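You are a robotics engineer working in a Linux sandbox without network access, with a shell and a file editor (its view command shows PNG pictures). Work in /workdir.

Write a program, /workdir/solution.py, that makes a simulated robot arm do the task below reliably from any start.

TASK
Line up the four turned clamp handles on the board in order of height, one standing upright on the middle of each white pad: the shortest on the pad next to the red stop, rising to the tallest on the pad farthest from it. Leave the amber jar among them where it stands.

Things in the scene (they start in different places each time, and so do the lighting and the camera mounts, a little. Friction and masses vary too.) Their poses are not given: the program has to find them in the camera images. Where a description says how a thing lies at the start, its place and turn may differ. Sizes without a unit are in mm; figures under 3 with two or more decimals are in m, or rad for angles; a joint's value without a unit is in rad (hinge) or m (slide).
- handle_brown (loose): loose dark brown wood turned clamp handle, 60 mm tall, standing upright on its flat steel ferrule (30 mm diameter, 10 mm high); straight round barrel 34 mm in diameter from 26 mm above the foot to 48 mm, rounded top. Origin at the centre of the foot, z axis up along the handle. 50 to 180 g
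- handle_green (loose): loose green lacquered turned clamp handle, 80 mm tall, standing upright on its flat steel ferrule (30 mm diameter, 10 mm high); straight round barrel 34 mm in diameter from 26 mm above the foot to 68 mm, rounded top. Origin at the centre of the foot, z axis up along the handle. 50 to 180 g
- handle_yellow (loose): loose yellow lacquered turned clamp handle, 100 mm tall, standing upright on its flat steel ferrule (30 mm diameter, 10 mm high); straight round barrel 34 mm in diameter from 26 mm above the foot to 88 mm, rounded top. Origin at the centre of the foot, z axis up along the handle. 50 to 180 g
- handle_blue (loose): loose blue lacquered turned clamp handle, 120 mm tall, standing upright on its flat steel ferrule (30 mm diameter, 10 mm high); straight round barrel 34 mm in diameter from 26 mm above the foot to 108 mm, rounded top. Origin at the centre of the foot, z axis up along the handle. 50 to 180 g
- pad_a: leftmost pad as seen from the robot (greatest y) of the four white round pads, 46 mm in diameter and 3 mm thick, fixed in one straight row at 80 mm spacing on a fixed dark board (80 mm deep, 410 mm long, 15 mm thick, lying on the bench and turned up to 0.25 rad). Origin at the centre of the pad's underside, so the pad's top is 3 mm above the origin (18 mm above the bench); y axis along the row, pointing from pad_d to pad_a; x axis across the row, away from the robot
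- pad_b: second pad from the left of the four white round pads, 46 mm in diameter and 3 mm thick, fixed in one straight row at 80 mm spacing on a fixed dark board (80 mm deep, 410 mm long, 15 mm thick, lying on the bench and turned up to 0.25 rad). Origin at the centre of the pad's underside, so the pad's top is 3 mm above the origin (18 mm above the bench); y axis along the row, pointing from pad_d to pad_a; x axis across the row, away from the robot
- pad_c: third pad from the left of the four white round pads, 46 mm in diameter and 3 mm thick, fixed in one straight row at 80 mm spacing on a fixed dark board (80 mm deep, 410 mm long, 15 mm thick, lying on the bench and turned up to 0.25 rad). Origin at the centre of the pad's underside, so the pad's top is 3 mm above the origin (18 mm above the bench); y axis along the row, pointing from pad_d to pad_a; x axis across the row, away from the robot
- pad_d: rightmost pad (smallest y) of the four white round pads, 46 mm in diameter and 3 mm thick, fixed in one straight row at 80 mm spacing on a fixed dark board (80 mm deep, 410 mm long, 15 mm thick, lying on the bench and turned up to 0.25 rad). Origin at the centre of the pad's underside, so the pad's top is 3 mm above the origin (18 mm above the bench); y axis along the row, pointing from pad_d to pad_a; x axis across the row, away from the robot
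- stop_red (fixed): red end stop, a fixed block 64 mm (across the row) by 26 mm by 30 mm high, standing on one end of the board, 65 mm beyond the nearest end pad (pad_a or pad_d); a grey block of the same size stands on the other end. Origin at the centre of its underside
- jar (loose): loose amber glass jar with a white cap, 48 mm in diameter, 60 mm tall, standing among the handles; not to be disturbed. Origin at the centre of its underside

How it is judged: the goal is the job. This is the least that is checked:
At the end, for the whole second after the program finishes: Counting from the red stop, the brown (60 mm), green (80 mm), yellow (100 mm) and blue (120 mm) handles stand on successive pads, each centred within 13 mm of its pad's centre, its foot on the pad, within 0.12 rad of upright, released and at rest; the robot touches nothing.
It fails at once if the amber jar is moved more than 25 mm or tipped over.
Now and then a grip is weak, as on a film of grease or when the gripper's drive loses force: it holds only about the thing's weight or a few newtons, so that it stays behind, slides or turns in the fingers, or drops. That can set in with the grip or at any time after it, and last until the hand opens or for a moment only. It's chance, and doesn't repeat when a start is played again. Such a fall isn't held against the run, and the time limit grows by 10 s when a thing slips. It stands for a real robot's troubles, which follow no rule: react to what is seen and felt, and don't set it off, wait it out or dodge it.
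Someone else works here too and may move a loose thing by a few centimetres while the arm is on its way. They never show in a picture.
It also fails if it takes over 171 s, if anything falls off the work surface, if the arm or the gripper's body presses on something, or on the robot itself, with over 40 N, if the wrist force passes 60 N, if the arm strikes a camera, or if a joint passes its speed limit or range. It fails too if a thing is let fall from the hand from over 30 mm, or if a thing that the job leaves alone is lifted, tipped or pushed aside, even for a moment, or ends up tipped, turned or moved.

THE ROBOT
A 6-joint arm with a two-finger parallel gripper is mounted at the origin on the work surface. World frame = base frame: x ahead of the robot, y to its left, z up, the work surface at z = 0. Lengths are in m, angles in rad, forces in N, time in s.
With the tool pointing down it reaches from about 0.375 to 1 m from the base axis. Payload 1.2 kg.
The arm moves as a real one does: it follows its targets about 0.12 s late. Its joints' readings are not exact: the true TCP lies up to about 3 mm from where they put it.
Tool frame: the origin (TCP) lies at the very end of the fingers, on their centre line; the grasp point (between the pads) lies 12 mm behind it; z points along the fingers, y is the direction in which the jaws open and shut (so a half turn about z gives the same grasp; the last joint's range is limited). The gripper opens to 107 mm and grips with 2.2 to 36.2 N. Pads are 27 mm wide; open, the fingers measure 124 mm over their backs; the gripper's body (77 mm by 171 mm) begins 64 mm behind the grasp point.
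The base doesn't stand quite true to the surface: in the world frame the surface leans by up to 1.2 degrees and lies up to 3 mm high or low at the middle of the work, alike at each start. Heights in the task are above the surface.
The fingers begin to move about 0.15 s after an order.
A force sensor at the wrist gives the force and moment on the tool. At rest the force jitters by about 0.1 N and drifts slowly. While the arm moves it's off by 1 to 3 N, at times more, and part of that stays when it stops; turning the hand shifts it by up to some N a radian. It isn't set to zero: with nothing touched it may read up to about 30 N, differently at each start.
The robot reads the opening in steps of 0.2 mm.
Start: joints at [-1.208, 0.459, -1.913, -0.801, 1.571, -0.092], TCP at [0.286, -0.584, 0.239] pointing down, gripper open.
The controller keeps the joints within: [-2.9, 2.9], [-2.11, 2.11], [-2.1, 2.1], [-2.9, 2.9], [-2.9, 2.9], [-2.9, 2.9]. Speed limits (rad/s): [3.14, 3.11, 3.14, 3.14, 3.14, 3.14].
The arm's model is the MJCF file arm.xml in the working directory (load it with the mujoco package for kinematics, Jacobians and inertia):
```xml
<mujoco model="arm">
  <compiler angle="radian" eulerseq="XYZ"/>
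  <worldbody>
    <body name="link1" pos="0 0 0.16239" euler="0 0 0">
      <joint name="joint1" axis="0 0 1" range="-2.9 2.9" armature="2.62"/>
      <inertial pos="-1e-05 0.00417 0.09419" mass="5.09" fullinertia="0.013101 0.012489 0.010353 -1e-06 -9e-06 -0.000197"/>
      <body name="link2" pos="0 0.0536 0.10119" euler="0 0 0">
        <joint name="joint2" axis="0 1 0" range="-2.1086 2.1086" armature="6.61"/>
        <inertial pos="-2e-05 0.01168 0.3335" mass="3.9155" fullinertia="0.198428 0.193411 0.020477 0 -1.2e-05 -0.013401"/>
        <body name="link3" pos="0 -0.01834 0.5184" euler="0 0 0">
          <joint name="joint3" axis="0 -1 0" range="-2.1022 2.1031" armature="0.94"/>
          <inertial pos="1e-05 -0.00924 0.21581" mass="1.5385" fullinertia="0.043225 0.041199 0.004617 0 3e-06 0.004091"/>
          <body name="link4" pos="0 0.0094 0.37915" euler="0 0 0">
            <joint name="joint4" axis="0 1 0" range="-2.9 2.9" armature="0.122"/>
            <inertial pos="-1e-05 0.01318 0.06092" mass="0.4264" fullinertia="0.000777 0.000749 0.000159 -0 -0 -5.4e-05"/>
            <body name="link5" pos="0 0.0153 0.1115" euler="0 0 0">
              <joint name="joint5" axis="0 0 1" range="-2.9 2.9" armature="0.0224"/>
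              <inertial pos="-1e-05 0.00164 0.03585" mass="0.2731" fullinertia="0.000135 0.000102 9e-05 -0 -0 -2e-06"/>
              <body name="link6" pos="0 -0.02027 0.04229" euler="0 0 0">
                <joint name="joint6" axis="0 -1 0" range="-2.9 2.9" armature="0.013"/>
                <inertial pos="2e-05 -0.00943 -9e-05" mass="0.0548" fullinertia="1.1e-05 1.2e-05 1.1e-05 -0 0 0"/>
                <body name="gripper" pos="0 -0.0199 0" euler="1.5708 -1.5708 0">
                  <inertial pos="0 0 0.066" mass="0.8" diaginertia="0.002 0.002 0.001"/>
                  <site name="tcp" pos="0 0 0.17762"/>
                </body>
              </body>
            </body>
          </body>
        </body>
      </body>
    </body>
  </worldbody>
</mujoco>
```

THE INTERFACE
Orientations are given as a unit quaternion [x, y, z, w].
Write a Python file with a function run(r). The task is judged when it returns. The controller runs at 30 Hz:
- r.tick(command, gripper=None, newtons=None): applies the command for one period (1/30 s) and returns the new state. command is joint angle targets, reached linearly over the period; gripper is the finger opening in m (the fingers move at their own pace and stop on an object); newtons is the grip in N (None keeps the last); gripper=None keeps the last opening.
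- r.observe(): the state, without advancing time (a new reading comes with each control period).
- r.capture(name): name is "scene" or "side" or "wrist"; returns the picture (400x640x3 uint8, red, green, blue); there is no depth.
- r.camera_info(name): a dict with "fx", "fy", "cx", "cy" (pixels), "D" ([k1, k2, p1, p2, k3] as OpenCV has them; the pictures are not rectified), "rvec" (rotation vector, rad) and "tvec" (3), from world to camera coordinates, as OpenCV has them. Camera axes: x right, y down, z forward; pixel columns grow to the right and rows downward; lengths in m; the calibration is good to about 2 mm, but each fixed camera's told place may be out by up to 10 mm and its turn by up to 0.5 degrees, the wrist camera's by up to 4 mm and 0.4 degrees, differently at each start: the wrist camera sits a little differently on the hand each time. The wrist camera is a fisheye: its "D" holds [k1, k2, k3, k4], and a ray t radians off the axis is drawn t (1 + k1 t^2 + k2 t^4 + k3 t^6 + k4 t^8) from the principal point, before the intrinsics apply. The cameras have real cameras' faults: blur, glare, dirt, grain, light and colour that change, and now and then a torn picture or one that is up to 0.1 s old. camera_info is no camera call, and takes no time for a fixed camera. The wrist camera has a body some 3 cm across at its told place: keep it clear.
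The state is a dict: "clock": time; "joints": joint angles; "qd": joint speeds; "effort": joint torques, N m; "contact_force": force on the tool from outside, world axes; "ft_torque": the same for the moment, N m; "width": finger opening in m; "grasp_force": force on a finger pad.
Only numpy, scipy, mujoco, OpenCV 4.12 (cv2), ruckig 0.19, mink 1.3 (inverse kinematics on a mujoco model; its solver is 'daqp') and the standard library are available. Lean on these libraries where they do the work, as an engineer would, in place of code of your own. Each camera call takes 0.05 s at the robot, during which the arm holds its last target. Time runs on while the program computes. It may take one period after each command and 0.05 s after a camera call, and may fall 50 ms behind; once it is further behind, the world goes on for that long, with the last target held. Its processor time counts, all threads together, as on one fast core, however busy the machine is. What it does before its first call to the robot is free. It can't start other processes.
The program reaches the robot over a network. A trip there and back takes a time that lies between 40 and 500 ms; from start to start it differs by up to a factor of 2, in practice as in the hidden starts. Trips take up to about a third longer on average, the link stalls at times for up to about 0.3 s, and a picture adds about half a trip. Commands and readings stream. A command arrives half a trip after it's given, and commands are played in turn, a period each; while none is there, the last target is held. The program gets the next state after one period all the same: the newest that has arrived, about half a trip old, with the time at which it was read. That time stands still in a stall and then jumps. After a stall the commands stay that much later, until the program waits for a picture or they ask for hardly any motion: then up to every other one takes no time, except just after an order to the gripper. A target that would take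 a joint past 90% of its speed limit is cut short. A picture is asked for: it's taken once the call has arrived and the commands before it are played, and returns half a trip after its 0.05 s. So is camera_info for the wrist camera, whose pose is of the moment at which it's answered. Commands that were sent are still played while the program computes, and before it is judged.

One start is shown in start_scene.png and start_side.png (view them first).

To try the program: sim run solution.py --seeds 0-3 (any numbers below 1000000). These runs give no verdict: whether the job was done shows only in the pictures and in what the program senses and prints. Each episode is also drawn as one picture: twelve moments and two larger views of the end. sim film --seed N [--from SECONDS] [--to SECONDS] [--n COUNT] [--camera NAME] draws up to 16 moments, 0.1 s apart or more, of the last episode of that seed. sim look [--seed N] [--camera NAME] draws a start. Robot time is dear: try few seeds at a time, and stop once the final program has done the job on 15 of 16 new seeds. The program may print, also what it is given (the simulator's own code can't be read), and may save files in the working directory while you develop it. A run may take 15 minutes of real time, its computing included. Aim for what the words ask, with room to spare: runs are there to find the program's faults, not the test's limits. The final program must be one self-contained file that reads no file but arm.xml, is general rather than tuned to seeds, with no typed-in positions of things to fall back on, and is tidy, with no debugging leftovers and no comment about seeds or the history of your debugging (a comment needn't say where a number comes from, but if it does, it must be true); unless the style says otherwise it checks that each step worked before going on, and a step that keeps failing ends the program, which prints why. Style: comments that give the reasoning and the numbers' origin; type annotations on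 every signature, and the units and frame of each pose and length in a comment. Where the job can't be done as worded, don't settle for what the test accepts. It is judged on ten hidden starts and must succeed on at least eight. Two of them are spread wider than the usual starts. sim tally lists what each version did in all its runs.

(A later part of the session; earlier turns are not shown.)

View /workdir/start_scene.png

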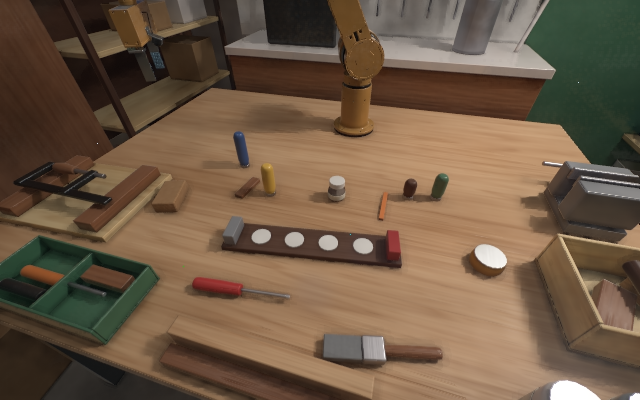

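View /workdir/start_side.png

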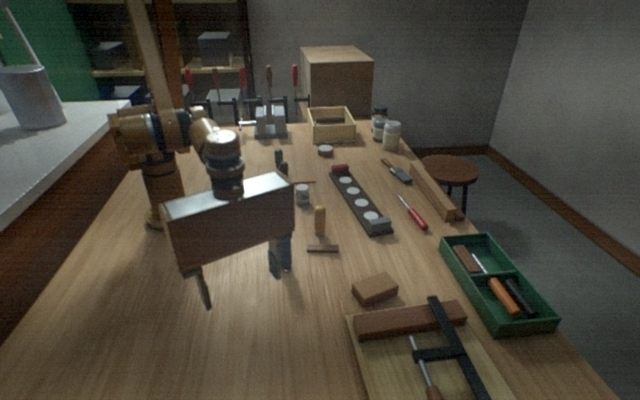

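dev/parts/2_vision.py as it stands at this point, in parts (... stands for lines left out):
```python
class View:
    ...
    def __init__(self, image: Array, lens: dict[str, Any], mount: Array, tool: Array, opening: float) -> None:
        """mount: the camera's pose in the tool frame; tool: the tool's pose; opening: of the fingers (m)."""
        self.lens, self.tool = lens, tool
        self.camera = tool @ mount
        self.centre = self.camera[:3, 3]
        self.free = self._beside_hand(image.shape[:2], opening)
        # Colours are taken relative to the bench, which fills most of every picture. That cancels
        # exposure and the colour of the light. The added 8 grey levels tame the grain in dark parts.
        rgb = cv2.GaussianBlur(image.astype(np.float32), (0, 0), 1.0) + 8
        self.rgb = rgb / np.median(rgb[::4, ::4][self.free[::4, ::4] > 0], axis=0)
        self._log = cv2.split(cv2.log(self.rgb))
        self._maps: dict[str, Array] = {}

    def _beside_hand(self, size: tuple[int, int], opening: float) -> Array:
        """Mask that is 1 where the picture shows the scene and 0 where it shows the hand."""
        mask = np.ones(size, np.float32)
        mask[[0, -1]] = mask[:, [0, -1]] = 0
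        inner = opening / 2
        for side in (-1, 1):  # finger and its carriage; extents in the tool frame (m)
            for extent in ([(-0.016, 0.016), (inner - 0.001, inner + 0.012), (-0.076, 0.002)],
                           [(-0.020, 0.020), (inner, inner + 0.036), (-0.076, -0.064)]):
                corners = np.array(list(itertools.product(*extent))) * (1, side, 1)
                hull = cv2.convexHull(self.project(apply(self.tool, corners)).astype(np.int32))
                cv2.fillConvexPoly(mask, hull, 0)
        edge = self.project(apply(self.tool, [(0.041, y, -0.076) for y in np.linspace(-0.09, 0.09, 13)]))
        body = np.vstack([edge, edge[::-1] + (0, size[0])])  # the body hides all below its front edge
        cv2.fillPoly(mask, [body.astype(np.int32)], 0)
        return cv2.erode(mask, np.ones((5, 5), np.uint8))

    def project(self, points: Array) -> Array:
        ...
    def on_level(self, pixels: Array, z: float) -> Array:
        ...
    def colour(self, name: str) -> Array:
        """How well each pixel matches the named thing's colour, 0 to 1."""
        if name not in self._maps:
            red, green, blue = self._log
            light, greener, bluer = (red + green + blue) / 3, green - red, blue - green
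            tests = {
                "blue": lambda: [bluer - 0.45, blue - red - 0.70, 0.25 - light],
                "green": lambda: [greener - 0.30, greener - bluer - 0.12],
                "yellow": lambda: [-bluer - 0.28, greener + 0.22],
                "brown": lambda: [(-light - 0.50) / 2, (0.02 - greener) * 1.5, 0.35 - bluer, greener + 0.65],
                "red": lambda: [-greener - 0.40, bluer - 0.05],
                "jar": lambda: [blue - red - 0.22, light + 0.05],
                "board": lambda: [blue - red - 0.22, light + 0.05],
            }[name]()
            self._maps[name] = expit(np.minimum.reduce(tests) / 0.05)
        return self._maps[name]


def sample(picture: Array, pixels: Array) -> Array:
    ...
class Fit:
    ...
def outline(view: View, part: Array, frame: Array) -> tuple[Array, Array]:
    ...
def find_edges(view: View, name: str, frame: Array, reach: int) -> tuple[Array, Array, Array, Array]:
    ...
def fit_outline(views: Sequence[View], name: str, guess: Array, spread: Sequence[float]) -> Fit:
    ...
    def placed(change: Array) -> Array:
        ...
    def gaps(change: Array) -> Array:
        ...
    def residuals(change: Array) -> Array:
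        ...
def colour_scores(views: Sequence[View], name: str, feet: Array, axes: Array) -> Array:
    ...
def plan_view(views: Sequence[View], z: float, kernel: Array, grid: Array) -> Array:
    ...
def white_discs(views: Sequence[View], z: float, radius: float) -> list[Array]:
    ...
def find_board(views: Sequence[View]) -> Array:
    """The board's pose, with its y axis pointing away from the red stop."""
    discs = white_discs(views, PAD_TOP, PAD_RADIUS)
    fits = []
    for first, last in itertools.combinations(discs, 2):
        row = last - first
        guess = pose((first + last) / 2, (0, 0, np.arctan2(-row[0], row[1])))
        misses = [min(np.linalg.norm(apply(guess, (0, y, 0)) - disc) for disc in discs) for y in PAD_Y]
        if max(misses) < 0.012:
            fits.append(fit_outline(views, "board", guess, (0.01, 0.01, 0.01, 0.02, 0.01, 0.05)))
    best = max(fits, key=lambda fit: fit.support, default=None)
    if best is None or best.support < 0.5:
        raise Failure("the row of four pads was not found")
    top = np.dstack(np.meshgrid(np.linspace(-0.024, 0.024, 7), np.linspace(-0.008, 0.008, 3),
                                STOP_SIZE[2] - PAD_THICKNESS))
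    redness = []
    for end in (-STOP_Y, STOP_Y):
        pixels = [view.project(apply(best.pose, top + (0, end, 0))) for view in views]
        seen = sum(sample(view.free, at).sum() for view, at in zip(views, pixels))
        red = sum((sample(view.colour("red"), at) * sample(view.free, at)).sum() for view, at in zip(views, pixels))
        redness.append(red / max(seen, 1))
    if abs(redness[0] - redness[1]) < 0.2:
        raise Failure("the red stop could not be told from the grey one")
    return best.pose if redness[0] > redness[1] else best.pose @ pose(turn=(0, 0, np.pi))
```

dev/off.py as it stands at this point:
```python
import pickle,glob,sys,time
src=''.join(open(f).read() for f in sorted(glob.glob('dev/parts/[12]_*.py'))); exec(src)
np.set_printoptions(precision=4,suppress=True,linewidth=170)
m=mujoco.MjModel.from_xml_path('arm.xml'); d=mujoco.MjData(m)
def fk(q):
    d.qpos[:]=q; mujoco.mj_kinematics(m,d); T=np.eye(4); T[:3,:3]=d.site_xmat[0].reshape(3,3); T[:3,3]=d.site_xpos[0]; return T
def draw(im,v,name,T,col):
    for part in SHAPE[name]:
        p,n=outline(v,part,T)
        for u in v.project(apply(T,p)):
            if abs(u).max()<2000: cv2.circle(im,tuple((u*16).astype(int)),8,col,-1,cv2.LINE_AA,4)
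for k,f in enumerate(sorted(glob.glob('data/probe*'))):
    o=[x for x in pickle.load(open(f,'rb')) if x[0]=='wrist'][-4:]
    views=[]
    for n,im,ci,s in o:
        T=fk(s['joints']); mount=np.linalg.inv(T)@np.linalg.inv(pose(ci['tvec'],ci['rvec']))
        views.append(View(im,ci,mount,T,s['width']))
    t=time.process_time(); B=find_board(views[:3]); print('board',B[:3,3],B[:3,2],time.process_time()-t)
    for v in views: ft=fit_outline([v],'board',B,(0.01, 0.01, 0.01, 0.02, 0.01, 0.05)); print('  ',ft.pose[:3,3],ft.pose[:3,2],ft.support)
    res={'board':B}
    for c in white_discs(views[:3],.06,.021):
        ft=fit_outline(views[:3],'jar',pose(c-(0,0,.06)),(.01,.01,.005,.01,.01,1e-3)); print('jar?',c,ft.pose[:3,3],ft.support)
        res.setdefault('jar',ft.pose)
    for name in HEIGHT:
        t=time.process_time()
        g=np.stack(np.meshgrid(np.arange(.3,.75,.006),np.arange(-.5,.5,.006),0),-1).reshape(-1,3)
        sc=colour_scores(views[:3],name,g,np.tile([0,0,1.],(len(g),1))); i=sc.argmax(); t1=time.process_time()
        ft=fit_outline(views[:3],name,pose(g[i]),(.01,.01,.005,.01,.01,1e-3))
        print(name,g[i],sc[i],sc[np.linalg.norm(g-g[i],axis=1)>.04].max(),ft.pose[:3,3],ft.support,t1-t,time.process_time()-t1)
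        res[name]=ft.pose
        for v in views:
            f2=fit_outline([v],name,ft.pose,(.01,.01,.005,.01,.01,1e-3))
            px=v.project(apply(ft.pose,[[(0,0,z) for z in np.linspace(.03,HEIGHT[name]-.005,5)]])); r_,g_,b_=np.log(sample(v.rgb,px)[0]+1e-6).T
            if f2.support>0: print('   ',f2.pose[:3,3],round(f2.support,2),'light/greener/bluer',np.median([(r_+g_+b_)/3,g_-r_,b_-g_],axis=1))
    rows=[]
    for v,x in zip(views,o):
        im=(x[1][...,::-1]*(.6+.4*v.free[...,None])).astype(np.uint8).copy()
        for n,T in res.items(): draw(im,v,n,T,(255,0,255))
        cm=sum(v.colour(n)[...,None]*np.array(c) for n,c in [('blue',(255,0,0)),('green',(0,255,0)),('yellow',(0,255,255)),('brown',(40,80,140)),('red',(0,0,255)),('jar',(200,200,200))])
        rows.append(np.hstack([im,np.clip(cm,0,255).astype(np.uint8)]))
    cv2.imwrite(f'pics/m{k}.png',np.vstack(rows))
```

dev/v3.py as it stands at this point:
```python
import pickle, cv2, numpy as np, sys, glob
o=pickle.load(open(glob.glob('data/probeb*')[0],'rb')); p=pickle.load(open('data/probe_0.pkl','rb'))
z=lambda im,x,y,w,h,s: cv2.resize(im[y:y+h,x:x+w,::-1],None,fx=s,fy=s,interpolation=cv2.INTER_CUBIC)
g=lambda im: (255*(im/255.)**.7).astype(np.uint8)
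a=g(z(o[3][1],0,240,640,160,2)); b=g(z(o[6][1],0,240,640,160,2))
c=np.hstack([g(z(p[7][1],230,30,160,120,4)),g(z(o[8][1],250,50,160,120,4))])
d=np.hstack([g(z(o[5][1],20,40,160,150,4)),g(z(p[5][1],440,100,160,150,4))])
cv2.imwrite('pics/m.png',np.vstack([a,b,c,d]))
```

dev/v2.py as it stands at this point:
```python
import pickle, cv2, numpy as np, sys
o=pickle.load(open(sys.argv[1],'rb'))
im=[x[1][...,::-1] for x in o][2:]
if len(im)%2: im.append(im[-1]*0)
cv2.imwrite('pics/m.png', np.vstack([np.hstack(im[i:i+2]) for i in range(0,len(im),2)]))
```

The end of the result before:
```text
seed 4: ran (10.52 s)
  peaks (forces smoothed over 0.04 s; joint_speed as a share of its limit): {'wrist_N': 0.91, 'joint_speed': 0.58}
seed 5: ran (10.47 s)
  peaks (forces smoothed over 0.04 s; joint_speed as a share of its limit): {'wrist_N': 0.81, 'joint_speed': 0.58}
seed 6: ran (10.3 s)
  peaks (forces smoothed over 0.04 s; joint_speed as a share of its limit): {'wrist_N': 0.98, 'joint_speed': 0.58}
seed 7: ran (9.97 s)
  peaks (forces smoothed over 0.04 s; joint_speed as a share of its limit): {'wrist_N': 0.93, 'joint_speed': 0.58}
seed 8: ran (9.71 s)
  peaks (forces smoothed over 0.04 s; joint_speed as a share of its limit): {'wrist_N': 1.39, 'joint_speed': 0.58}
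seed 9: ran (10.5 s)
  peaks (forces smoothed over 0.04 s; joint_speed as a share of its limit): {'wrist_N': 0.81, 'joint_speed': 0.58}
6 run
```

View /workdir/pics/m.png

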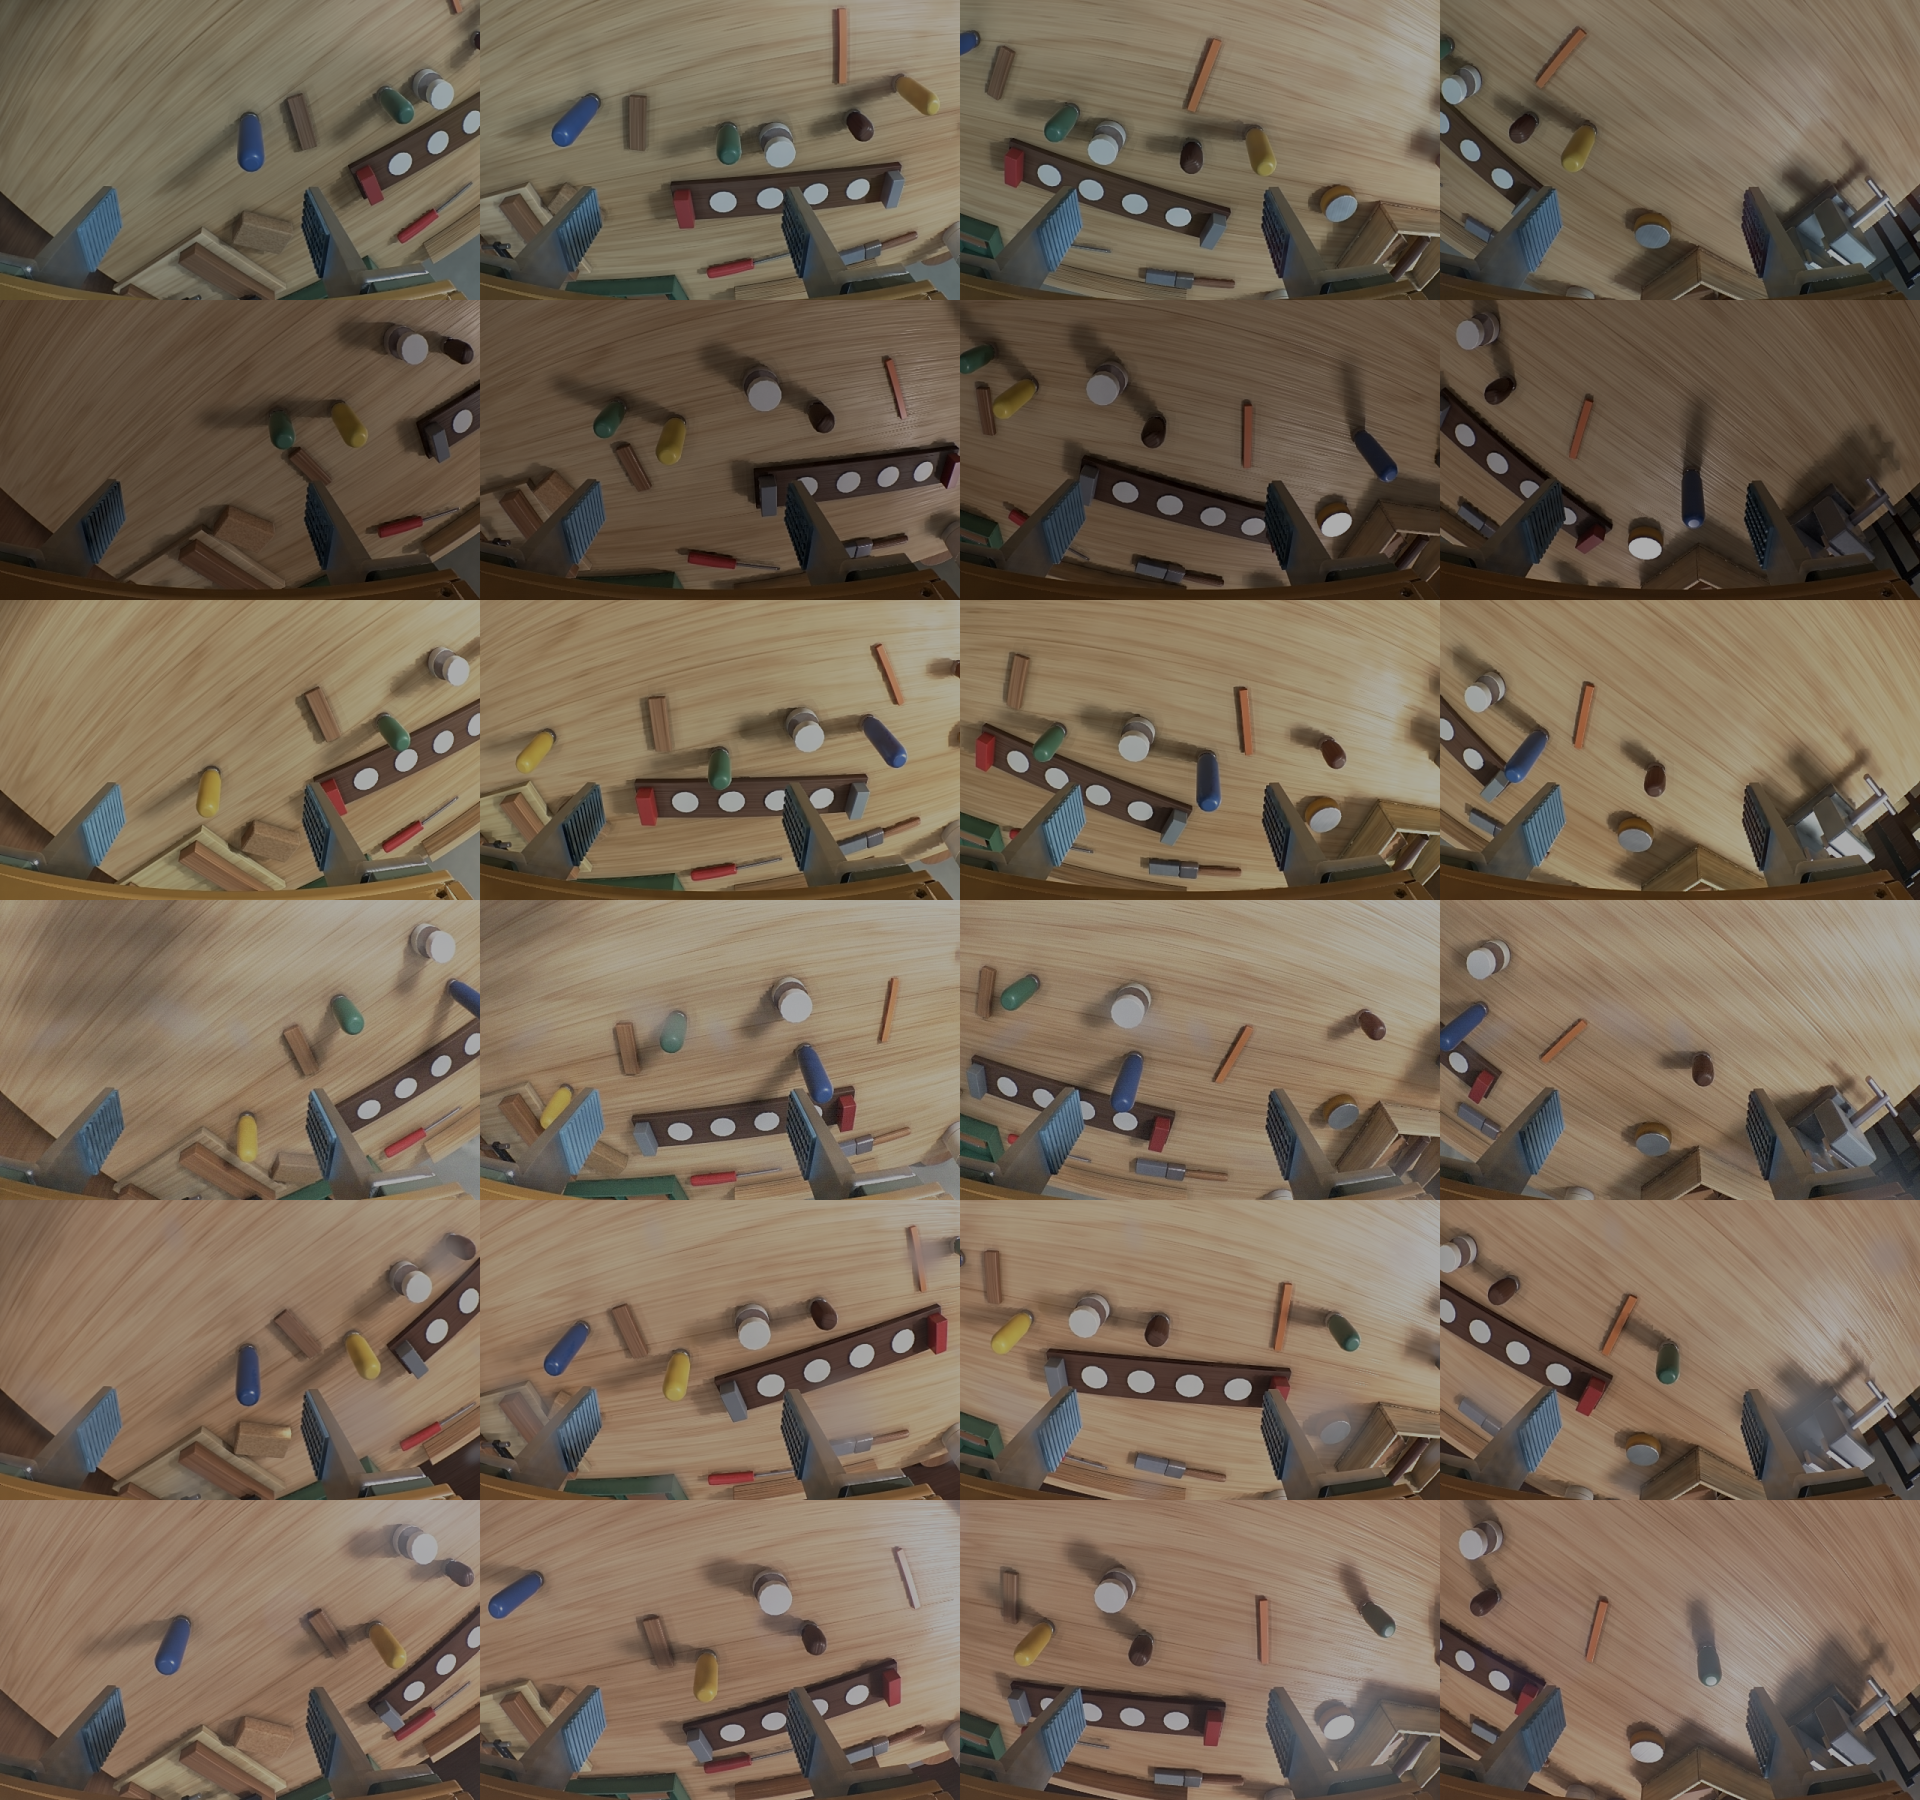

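```bash
cd /workdir; python - <<'E'
s=open('dev/parts/2_vision.py').read()
a=s.index("        # Colours are taken relative"); b=s.index("        self._log")
s=s[:a]+'''        # Colours are taken relative to the bench, which fills most of every picture. That cancels
        # exposure, vignetting and the colour of the light. The added 8 grey levels tame dark grain.
        rgb = cv2.GaussianBlur(image.astype(np.float32), (0, 0), 1.0) + 8
        self.rgb = rgb / self._bench_colour(rgb)
'''+s[b:]
s=s.replace('''    def _beside_hand(''','''    def _bench_colour(self, rgb: Array) -> Array:
        """The bare bench's colour at every pixel: a smooth surface fitted to the pixels that agree with it."""
        small = np.log(rgb[4::8, 4::8])
        free = self.free[4::8, 4::8].ravel() > 0
        v, u = (axis.ravel() for axis in np.mgrid[-1:1:small.shape[0] * 1j, -1:1:small.shape[1] * 1j])
        terms = np.column_stack([np.ones_like(u), u, v, u * u, u * v, v * v])
        colours = small.reshape(-1, 3)
        surface = np.median(colours[free], axis=0)
        for tolerance in (0.30, 0.20, 0.15, 0.12):
            error = colours - surface
            error += 2 * (error - error.mean(axis=1, keepdims=True))  # a change of hue counts threefold
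            weighted = terms.T * (free / (1 + np.mean(error ** 2, axis=1) / tolerance ** 2) ** 2)
            surface = terms @ np.linalg.solve(weighted @ terms + np.diag([1e-6, 5, 5, 5, 5, 5]), weighted @ colours)
        return cv2.resize(np.exp(surface).reshape(small.shape).astype(np.float32), rgb.shape[1::-1])

    def _beside_hand(''')
s=s.replace("(0.041, y, -0.076) for y in np.linspace(-0.09, 0.09, 13)","(0.014, y, -0.076) for y in np.linspace(-0.12, 0.12, 13)")
s=s.replace("[(-0.016, 0.016), (inner - 0.001, inner + 0.012), (-0.076, 0.002)]","[(-0.014, 0.014), (inner - 0.001, inner + 0.011), (-0.076, 0.0)]").replace("(-0.020, 0.020), (inner, inner + 0.036), (-0.076, -0.064)","(-0.015, 0.015), (inner, inner + 0.036), (-0.076, -0.066)")
a=s.index('                "blue": lambda'); b=s.index('            }[name]()')
s=s[:a]+'''                "blue": lambda: [bluer - 0.25, blue - red - 0.40, (0.1 - light) / 2],
                "green": lambda: [greener - 0.18, greener - bluer + 0.03, (0.15 - light) / 2],
                "yellow": lambda: [-bluer - 0.18, greener + 0.20],
                "brown": lambda: [(-light - 0.45) / 2, 0.08 - greener, 0.40 - bluer, greener + 0.65],
                "red": lambda: [-greener - 0.40, bluer - 0.05],
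                "jar": lambda: [blue - red - 0.22, light + 0.05],
                "board": lambda: [blue - red - 0.22, light + 0.05],
'''+s[b:]
open('dev/parts/2_vision.py','w').write(s)
s=open('dev/off.py').read()
s=s[:s.index("for k,f in enum")]
s+='''
def cmap(v): return np.clip(sum(v.colour(n)[...,None]*np.array(c) for n,c in [('blue',(255,0,0)),('green',(0,255,0)),('yellow',(0,255,255)),('brown',(40,80,140)),('red',(0,0,255)),('jar',(200,200,200))]),0,255).astype(np.uint8)
def load(f):
    o=[x for x in pickle.load(open(f,'rb')) if x[0]=='wrist'][-4:]
    views=[]
    for n,im,ci,s in o:
        T=fk(s['joints']); mount=np.linalg.inv(T)@np.linalg.inv(pose(ci['tvec'],ci['rvec']))
        v=View(im,ci,mount,T,s['width']); v.im=im; views.append(v)
    return views
'''
open('dev/offlib.py','w').write(s)
E
cat > dev/off.py <<'E'
exec(open('dev/offlib.py').read())
rows=[];crops=[]
for k,f in enumerate(sorted(glob.glob('data/survey*'))+glob.glob('data/probeb*')):
    t=time.process_time();views=load(f); print('load',time.process_time()-t)
    B=find_board(views); print('board',B[:3,3],B[:3,2])
    for name in HEIGHT:
        g=np.stack(np.meshgrid(np.arange(.3,.58,.006),np.arange(-.5,.5,.006),0),-1).reshape(-1,3)
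        sc=colour_scores(views,name,g,np.tile([0,0,1.],(len(g),1))); i=sc.argmax()
        ft=fit_outline(views,name,pose(g[i]),(.01,.01,.005,.01,.01,1e-3))
        print(name,round(sc[i],2),round(sc[np.linalg.norm(g-g[i],axis=1)>.04].max(),2),ft.pose[:3,3],round(ft.support,2))
        best=None
        for v in views:
            f2=fit_outline([v],name,ft.pose,(.01,.01,.001,.001,.001,1e-3))
            px=v.project(apply(ft.pose,[[(0,0,z) for z in np.linspace(.03,HEIGHT[name]-.005,5)]])); r_,g_,b_=np.log(sample(v.rgb,px)[0]+1e-6).T
            if sample(v.free,px).min()>0:
                print('      ',f2.pose[:3,3],round(f2.support,2),np.median([(r_+g_+b_)/3,g_-r_,b_-g_],axis=1).round(2))
                c=px[0].mean(0); dd=np.linalg.norm(c-(320,200))
                if best is None or dd<best[0]: best=(dd,v,c,f2.pose)
        _,v,c,T=best; im=cv2.resize(cv2.getRectSubPix(v.im[...,::-1].copy(),(90,90),tuple(c)),None,fx=3,fy=3,interpolation=cv2.INTER_CUBIC)
        p,n=outline(v,SHAPE[name][0],T)
        for u in (v.project(apply(T,p))-c+45)*3-.5: cv2.circle(im,tuple((u*16).astype(int)),8,(255,0,255),-1,cv2.LINE_AA,4)
        crops.append(im)
    rows.append(np.hstack([(cmap(v)*(.5+.5*v.free[...,None])).astype(np.uint8) for v in views]))
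cv2.imwrite('pics/m.png',cv2.resize(np.vstack(rows),None,fx=.6,fy=.6,interpolation=cv2.INTER_AREA))
cv2.imwrite('pics/m1.png',np.hstack([np.vstack(crops[i:i+4]) for i in range(0,len(crops),4)]))
E
python dev/off.py
```

View /workdir/pics/m.png

View /workdir/pics/m1.png

```text
load 0.04953318699999998
board [0.6079 0.0045 0.0172] [-0.0111 -0.0014  0.9999]
brown 0.8 0.58 [ 0.4888  0.1187 -0.0044] 0.99
       [ 0.4886  0.1187 -0.0047] 0.98 [-1.03 -0.18  0.13]
       [ 0.4888  0.1187 -0.0047] 1.0 [-0.74 -0.08  0.12]
       [ 0.4897  0.1186 -0.0047] 0.98 [-0.77 -0.14  0.09]
green 0.86 0.22 [ 0.4679 -0.078  -0.0033] 0.84
       [ 0.4683 -0.0774 -0.0037] 0.84 [-0.83  0.34  0.07]
       [ 0.4677 -0.0783 -0.0036] 0.83 [-0.56  0.48  0.09]
       [ 0.4681 -0.0779 -0.0035] 0.94 [-0.47  0.47  0.08]
yellow 0.8 0.14 [ 0.4443  0.2076 -0.0047] 0.86
       [ 0.4447  0.2086 -0.0051] 0.91 [-0.6  -0.17 -0.33]
       [ 0.4446  0.2079 -0.0051] 0.73 [-0.6  -0.13 -0.35]
       [ 0.4443  0.2074 -0.0048] 0.95 [-0.54 -0.1  -0.45]
blue 0.98 0.3 [ 0.3689 -0.27   -0.0059] 0.88
       [ 0.3695 -0.2701 -0.0064] 0.83 [-0.52  0.35  0.59]
       [ 0.3692 -0.2707 -0.0061] 0.95 [-0.41  0.42  0.65]
load 0.03842178299999999
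Traceback (most recent call last):
  File "/workdir/dev/off.py", line 5, in <module>
    B=find_board(views); print('board',B[:3,3],B[:3,2])
  File "<string>", line 339, in find_board
Failure: the red stop could not be told from the grey one
```

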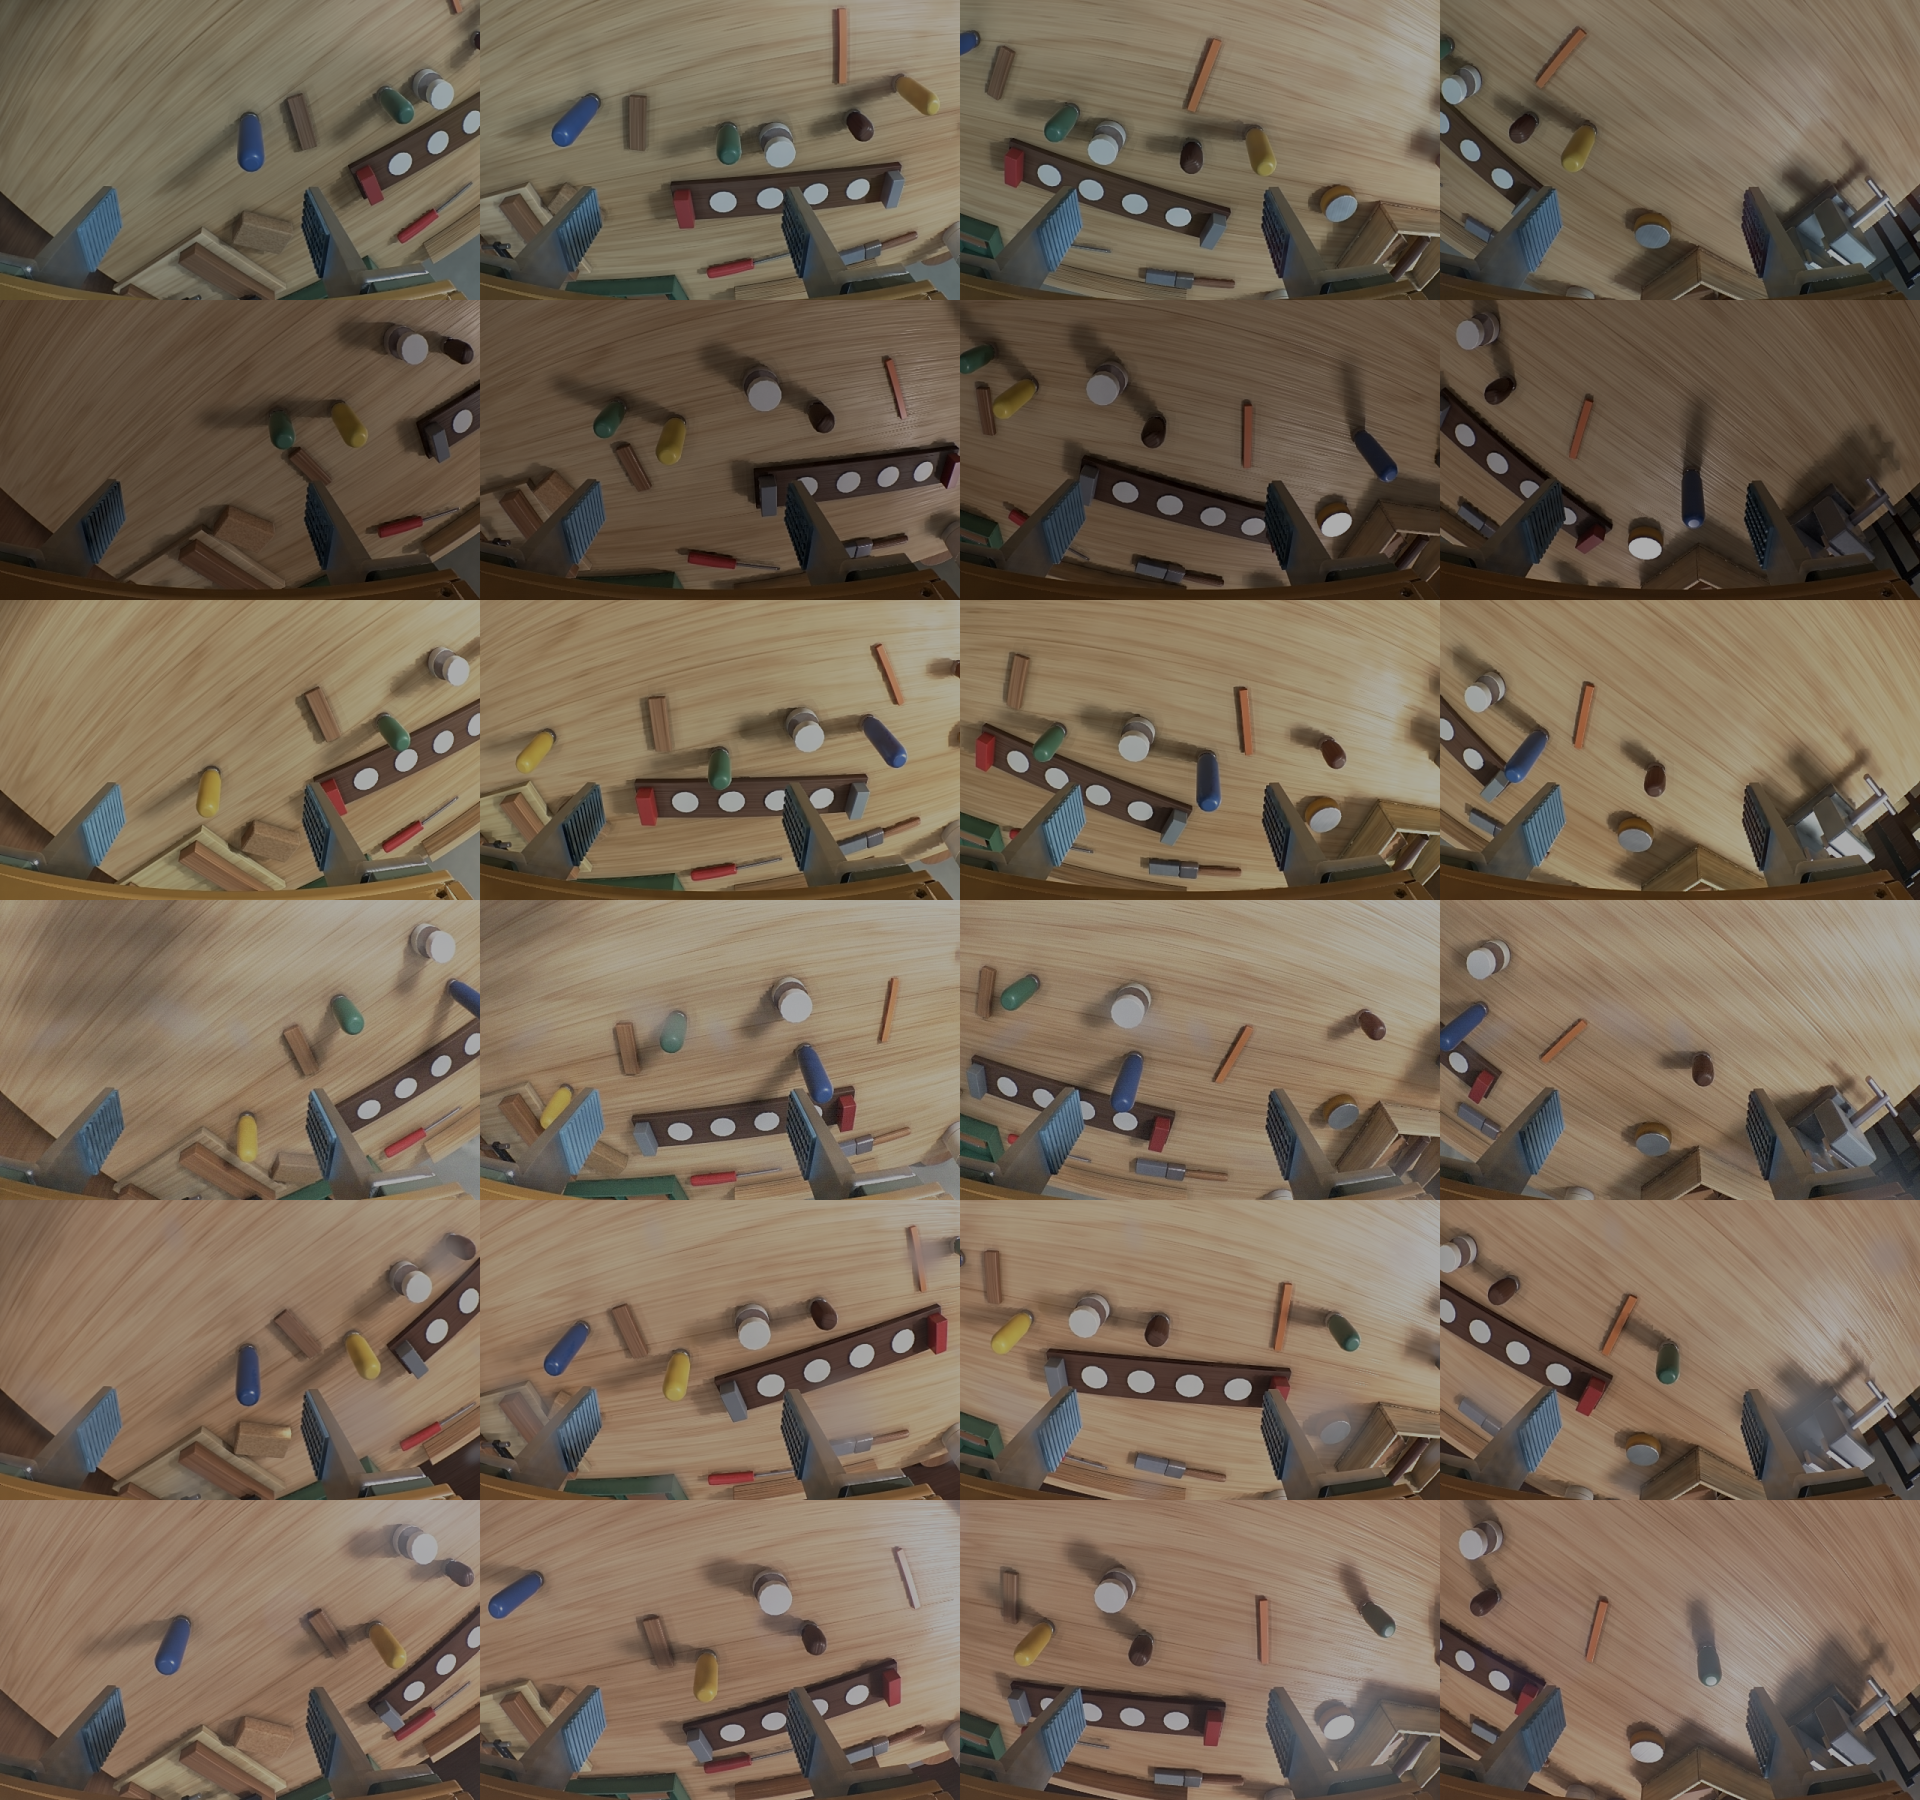

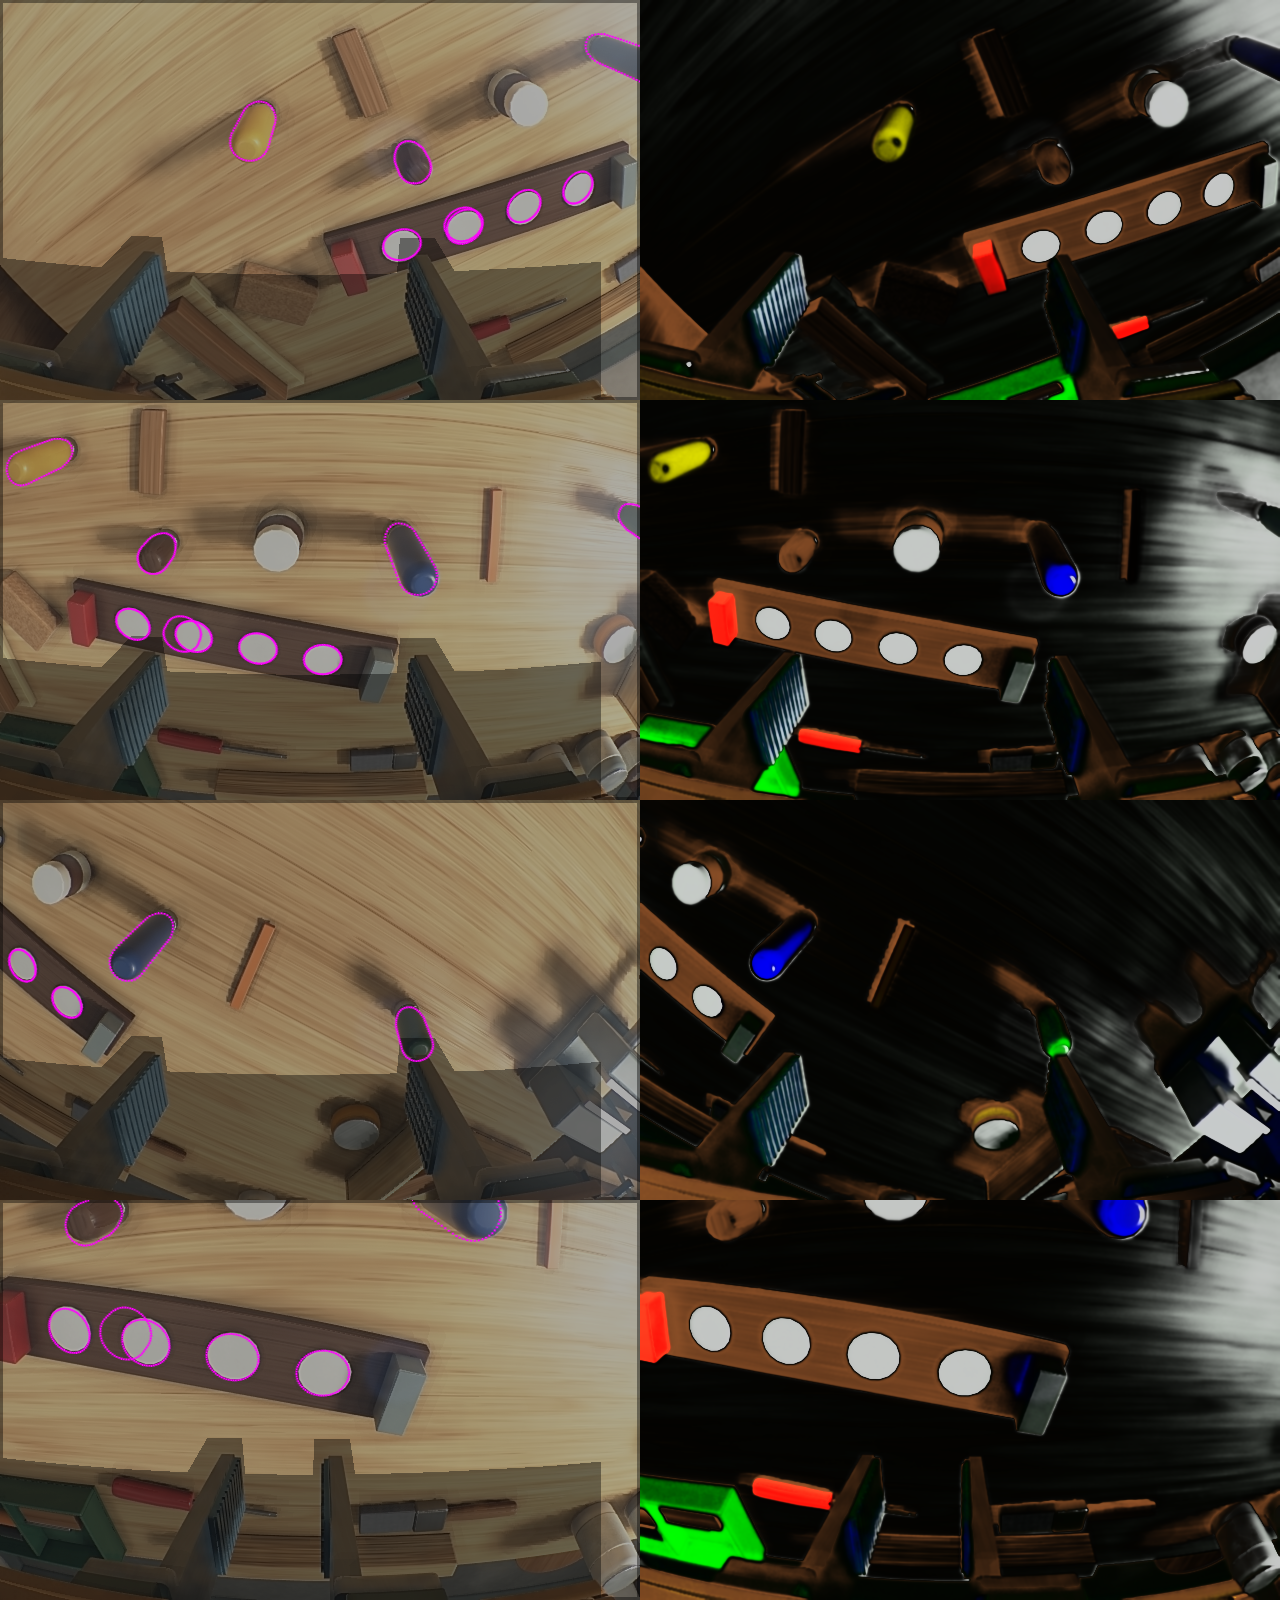

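```bash
cd /workdir; python - <<'E'
s=open('dev/parts/2_vision.py').read()
a=s.index("    redness = []"); b=s.index("    if abs(redness")
s=s[:a]+'''    redness = []  # log of red over green on each stop's top: near 0.6 on the red one, -0.2 on the grey
    for end in (-STOP_Y, STOP_Y):
        pixels = [view.project(apply(best.pose, top + (0, end, 0))) for view in views]
        rgb = np.vstack([sample(view.rgb, at)[sample(view.free, at) > 0.9] for view, at in zip(views, pixels)])
        if not len(rgb):
            raise Failure("an end of the board was not in view")
        redness.append(np.median(np.log(rgb[:, 0] / rgb[:, 1])))
'''+s[b:]
s=s.replace('''                "red": lambda: [-greener - 0.40, bluer - 0.05],\n''','').replace("    if abs(redness","    print(redness)\n    if abs(redness")
open('dev/parts/2_vision.py','w').write(s)
E
sed -i "s/('red',(0,0,255)),//" dev/offlib.py; python dev/off.py
```

```text
load 0.048029353
[np.float32(-0.20498493), np.float32(0.5973147)]
board [0.6079 0.0045 0.0172] [-0.0111 -0.0014  0.9999]
brown 0.8 0.58 [ 0.4888  0.1187 -0.0044] 0.99
       [ 0.4886  0.1187 -0.0047] 0.98 [-1.03 -0.18  0.13]
       [ 0.4888  0.1187 -0.0047] 1.0 [-0.74 -0.08  0.12]
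       [ 0.4897  0.1186 -0.0047] 0.98 [-0.77 -0.14  0.09]
green 0.86 0.22 [ 0.4679 -0.078  -0.0033] 0.84
       [ 0.4683 -0.0774 -0.0037] 0.84 [-0.83  0.34  0.07]
       [ 0.4677 -0.0783 -0.0036] 0.83 [-0.56  0.48  0.09]
       [ 0.4681 -0.0779 -0.0035] 0.94 [-0.47  0.47  0.08]
yellow 0.8 0.14 [ 0.4443  0.2076 -0.0047] 0.86
       [ 0.4447  0.2086 -0.0051] 0.91 [-0.6  -0.17 -0.33]
       [ 0.4446  0.2079 -0.0051] 0.73 [-0.6  -0.13 -0.35]
       [ 0.4443  0.2074 -0.0048] 0.95 [-0.54 -0.1  -0.45]
blue 0.98 0.3 [ 0.3689 -0.27   -0.0059] 0.88
       [ 0.3695 -0.2701 -0.0064] 0.83 [-0.52  0.35  0.59]
       [ 0.3692 -0.2707 -0.0061] 0.95 [-0.41  0.42  0.65]
load 0.0395984730000003
[np.float32(-0.17005438), np.float32(0.17730498)]
board [0.6071 0.1443 0.0163] [ 0.008  -0.0013  1.    ]
brown 0.84 0.58 [ 0.4588  0.0567 -0.0055] 0.66
       [ 0.4641  0.0585 -0.0058] 0.91 [-1.33 -0.15 -0.02]
       [ 0.4608  0.058  -0.0058] 0.91 [-1.43 -0.2  -0.01]
       [ 0.4585  0.0575 -0.0058] 0.91 [-1.04 -0.13  0.05]
       [ 0.4573  0.0557 -0.0057] 0.89 [-1.17 -0.19  0.07]
green 0.88 0.14 [ 0.3896 -0.2333 -0.0049] 0.65
       [ 0.3928 -0.2337 -0.0055] 0.69 [-0.87  0.41 -0.04]
       [ 0.39   -0.2331 -0.0054] 0.84 [-0.59  0.47  0.01]
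       [ 0.3875 -0.233  -0.0052] 0.85 [-0.49  0.5   0.03]
yellow 0.93 0.15 [ 0.4365 -0.1523 -0.0039] 0.78
       [ 0.4403 -0.1529 -0.0045] 0.73 [-0.6  -0.07 -0.56]
       [ 0.4375 -0.1523 -0.0044] 0.97 [-0.54 -0.06 -0.55]
       [ 0.4353 -0.1521 -0.0044] 0.97 [-0.3  -0.02 -0.56]
blue 0.84 0.29 [ 0.4029  0.3865 -0.0059] 0.89
       [ 0.4036  0.3881 -0.0061] 0.97 [-1.02  0.21  0.44]
       [ 0.4018  0.3854 -0.0066] 0.91 [-1.07  0.2   0.4 ]
load 0.03327458999999999
[np.float32(-0.23129141), np.float32(0.69705474)]
board [ 0.6059 -0.0626  0.0127] [-0.0093  0.0013  1.    ]
brown 0.83 0.55 [ 0.4349  0.3371 -0.0089] 0.93
       [ 0.435   0.3372 -0.0092] 0.95 [-1.22 -0.41 -0.07]
       [ 0.4352  0.3372 -0.0092] 0.89 [-1.22 -0.34 -0.01]
green 0.85 0.16 [ 0.5108 -0.1027 -0.0085] 0.75
       [ 0.5112 -0.1023 -0.0088] 0.83 [-0.88  0.31 -0.04]
       [ 0.5109 -0.1027 -0.0088] 0.7 [-0.61  0.45  0.02]
       [ 0.5115 -0.1034 -0.0089] 0.84 [-0.46  0.49  0.02]
yellow 0.92 0.29 [ 0.4055 -0.3808 -0.0072] 0.94
       [ 0.4053 -0.3806 -0.0075] 0.91 [-0.11 -0.02 -0.47]
       [ 0.4059 -0.3818 -0.0074] 0.97 [-0.07 -0.01 -0.48]
blue 0.88 0.21 [ 0.5066  0.1478 -0.0077] 0.95
       [ 0.5067  0.1485 -0.0083] 0.92 [-0.89  0.07  0.39]
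       [ 0.507   0.1482 -0.0083] 0.94 [-0.95  0.17  0.41]
       [ 0.508   0.1473 -0.0082] 0.98 [-0.8   0.25  0.5 ]
load 0.0320958099999995
[np.float32(0.5420209), np.float32(-0.20792252)]
board [ 0.6481 -0.0881  0.0223] [-0.0139  0.0014  0.9999]
brown 0.85 0.49 [ 0.3696  0.3791 -0.005 ] 0.93
       [ 0.3698  0.3801 -0.0054] 0.95 [-0.9  -0.25  0.03]
       [ 0.3697  0.3788 -0.0054] 0.88 [-0.85 -0.17  0.05]
green 0.81 0.17 [ 0.4292 -0.1485 -0.0002] 0.8
       [ 0.4313 -0.1482 -0.0008] 0.75 [-0.46  0.4   0.05]
       [ 0.4289 -0.1483 -0.0003] 0.83 [-0.13  0.28  0.14]
       [ 0.4292 -0.1488 -0.0006] 0.91 [-0.37  0.46  0.06]
yellow 0.93 0.4 [ 0.5175 -0.3971 -0.0003] 0.87
       [ 0.5182 -0.3974 -0.0007] 0.78 [ 0.01  0.05 -0.42]
blue 0.92 0.27 [0.5298 0.0329 0.0005] 0.76
       [0.5305 0.0324 0.0003] 0.79 [-0.61  0.28  0.53]
       [ 0.5302  0.0336 -0.    ] 0.84 [-0.45  0.37  0.58]
       [0.5304 0.0319 0.0003] 0.98 [-0.46  0.39  0.58]
load 0.031486076000000196
[np.float32(-0.18433118), np.float32(0.672806)]
board [0.5577 0.0891 0.0169] [-0.005   0.0047  1.    ]
brown 0.76 0.61 [ 0.4564  0.0612 -0.0062] 0.75
       [ 0.4612  0.0653 -0.0064] 0.86 [-0.52  0.01  0.14]
       [ 0.4582  0.0619 -0.0067] 1.0 [-0.98 -0.18  0.07]
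       [ 0.4565  0.0616 -0.0067] 0.98 [-0.74 -0.13  0.09]
       [ 0.4555  0.0608 -0.0066] 0.95 [-0.76 -0.12  0.06]
green 0.54 0.22 [ 0.3896  0.3273 -0.0062] 0.87
       [ 0.3901  0.3282 -0.0065] 0.95 [-0.92  0.13 -0.06]
       [ 0.389   0.3265 -0.0066] 0.92 [-0.95  0.28 -0.05]
yellow 0.92 0.18 [ 0.4951 -0.162  -0.0016] 0.85
       [ 0.4977 -0.1619 -0.0018] 0.92 [-0.33 -0.05 -0.45]
       [ 0.4954 -0.1624 -0.0019] 0.88 [-0.12  0.01 -0.47]
       [ 0.4937 -0.1609 -0.002 ] 0.97 [-0.06  0.05 -0.49]
blue 0.93 0.3 [ 0.4088 -0.3078 -0.004 ] 0.77
       [ 0.41   -0.308  -0.0045] 0.8 [-0.61  0.32  0.54]
       [ 0.4082 -0.3082 -0.0044] 0.95 [-0.48  0.39  0.6 ]
load 0.0322894809999994
[np.float32(-0.216696), np.float32(0.50071305)]
board [0.6518 0.003  0.0188] [0.0044 0.0059 1.    ]
brown 0.78 0.46 [ 0.4923  0.0423 -0.0028] 0.67
       [ 0.4971  0.0439 -0.0032] 0.98 [-0.62  0.01  0.17]
       [ 0.4937  0.0435 -0.0032] 0.94 [-0.96 -0.06  0.15]
       [ 0.492   0.0428 -0.0033] 0.97 [-0.75 -0.04  0.13]
       [ 0.4909  0.0413 -0.0032] 0.94 [-0.83 -0.06  0.14]
green 0.3 0.16 [ 0.3533  0.3758 -0.0056] 0.82
       [ 0.3541  0.378  -0.0059] 0.83 [-0.72  0.07  0.05]
       [ 0.3528  0.3751 -0.0058] 0.89 [-0.39  0.24  0.19]
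yellow 0.84 0.14 [ 0.5065 -0.1221 -0.0012] 0.78
       [ 0.5097 -0.1222 -0.0016] 0.75 [-0.54 -0.11 -0.23]
       [ 0.5067 -0.1218 -0.0017] 0.94 [-0.46 -0.07 -0.3 ]
       [ 0.5046 -0.1215 -0.0015] 0.95 [-0.25 -0.03 -0.37]
blue 0.97 0.41 [ 0.3055 -0.3501 -0.0024] 0.87
       [ 0.3063 -0.3506 -0.0028] 0.86 [-0.47  0.36  0.54]
       [ 0.3049 -0.3501 -0.0027] 0.95 [-0.46  0.38  0.57]
load 0.043837442999999254
[np.float32(0.53962386), np.float32(-0.18770644)]
board [ 0.5949 -0.096   0.0149] [0.0014 0.0041 1.    ]
brown 0.59 0.43 [ 0.4686 -0.1556 -0.0091] 0.63
       [ 0.4736 -0.1566 -0.0097] 0.86 [-0.56  0.03  0.33]
       [ 0.4701 -0.1563 -0.0095] 0.88 [-0.53 -0.04  0.17]
       [ 0.4681 -0.1555 -0.0093] 0.95 [-0.49 -0.02  0.19]
green 0.43 0.1 [ 0.4183  0.3981 -0.0067] 0.78
Traceback (most recent call last):
  File "/workdir/dev/off.py", line 19, in <module>
    _,v,c,T=best; im=cv2.resize(cv2.getRectSubPix(v.im[...,::-1].copy(),(90,90),tuple(c)),None,fx=3,fy=3,interpolation=cv2.INTER_CUBIC)
    ^^^^^^^
TypeError: cannot unpack non-iterable NoneType object
```

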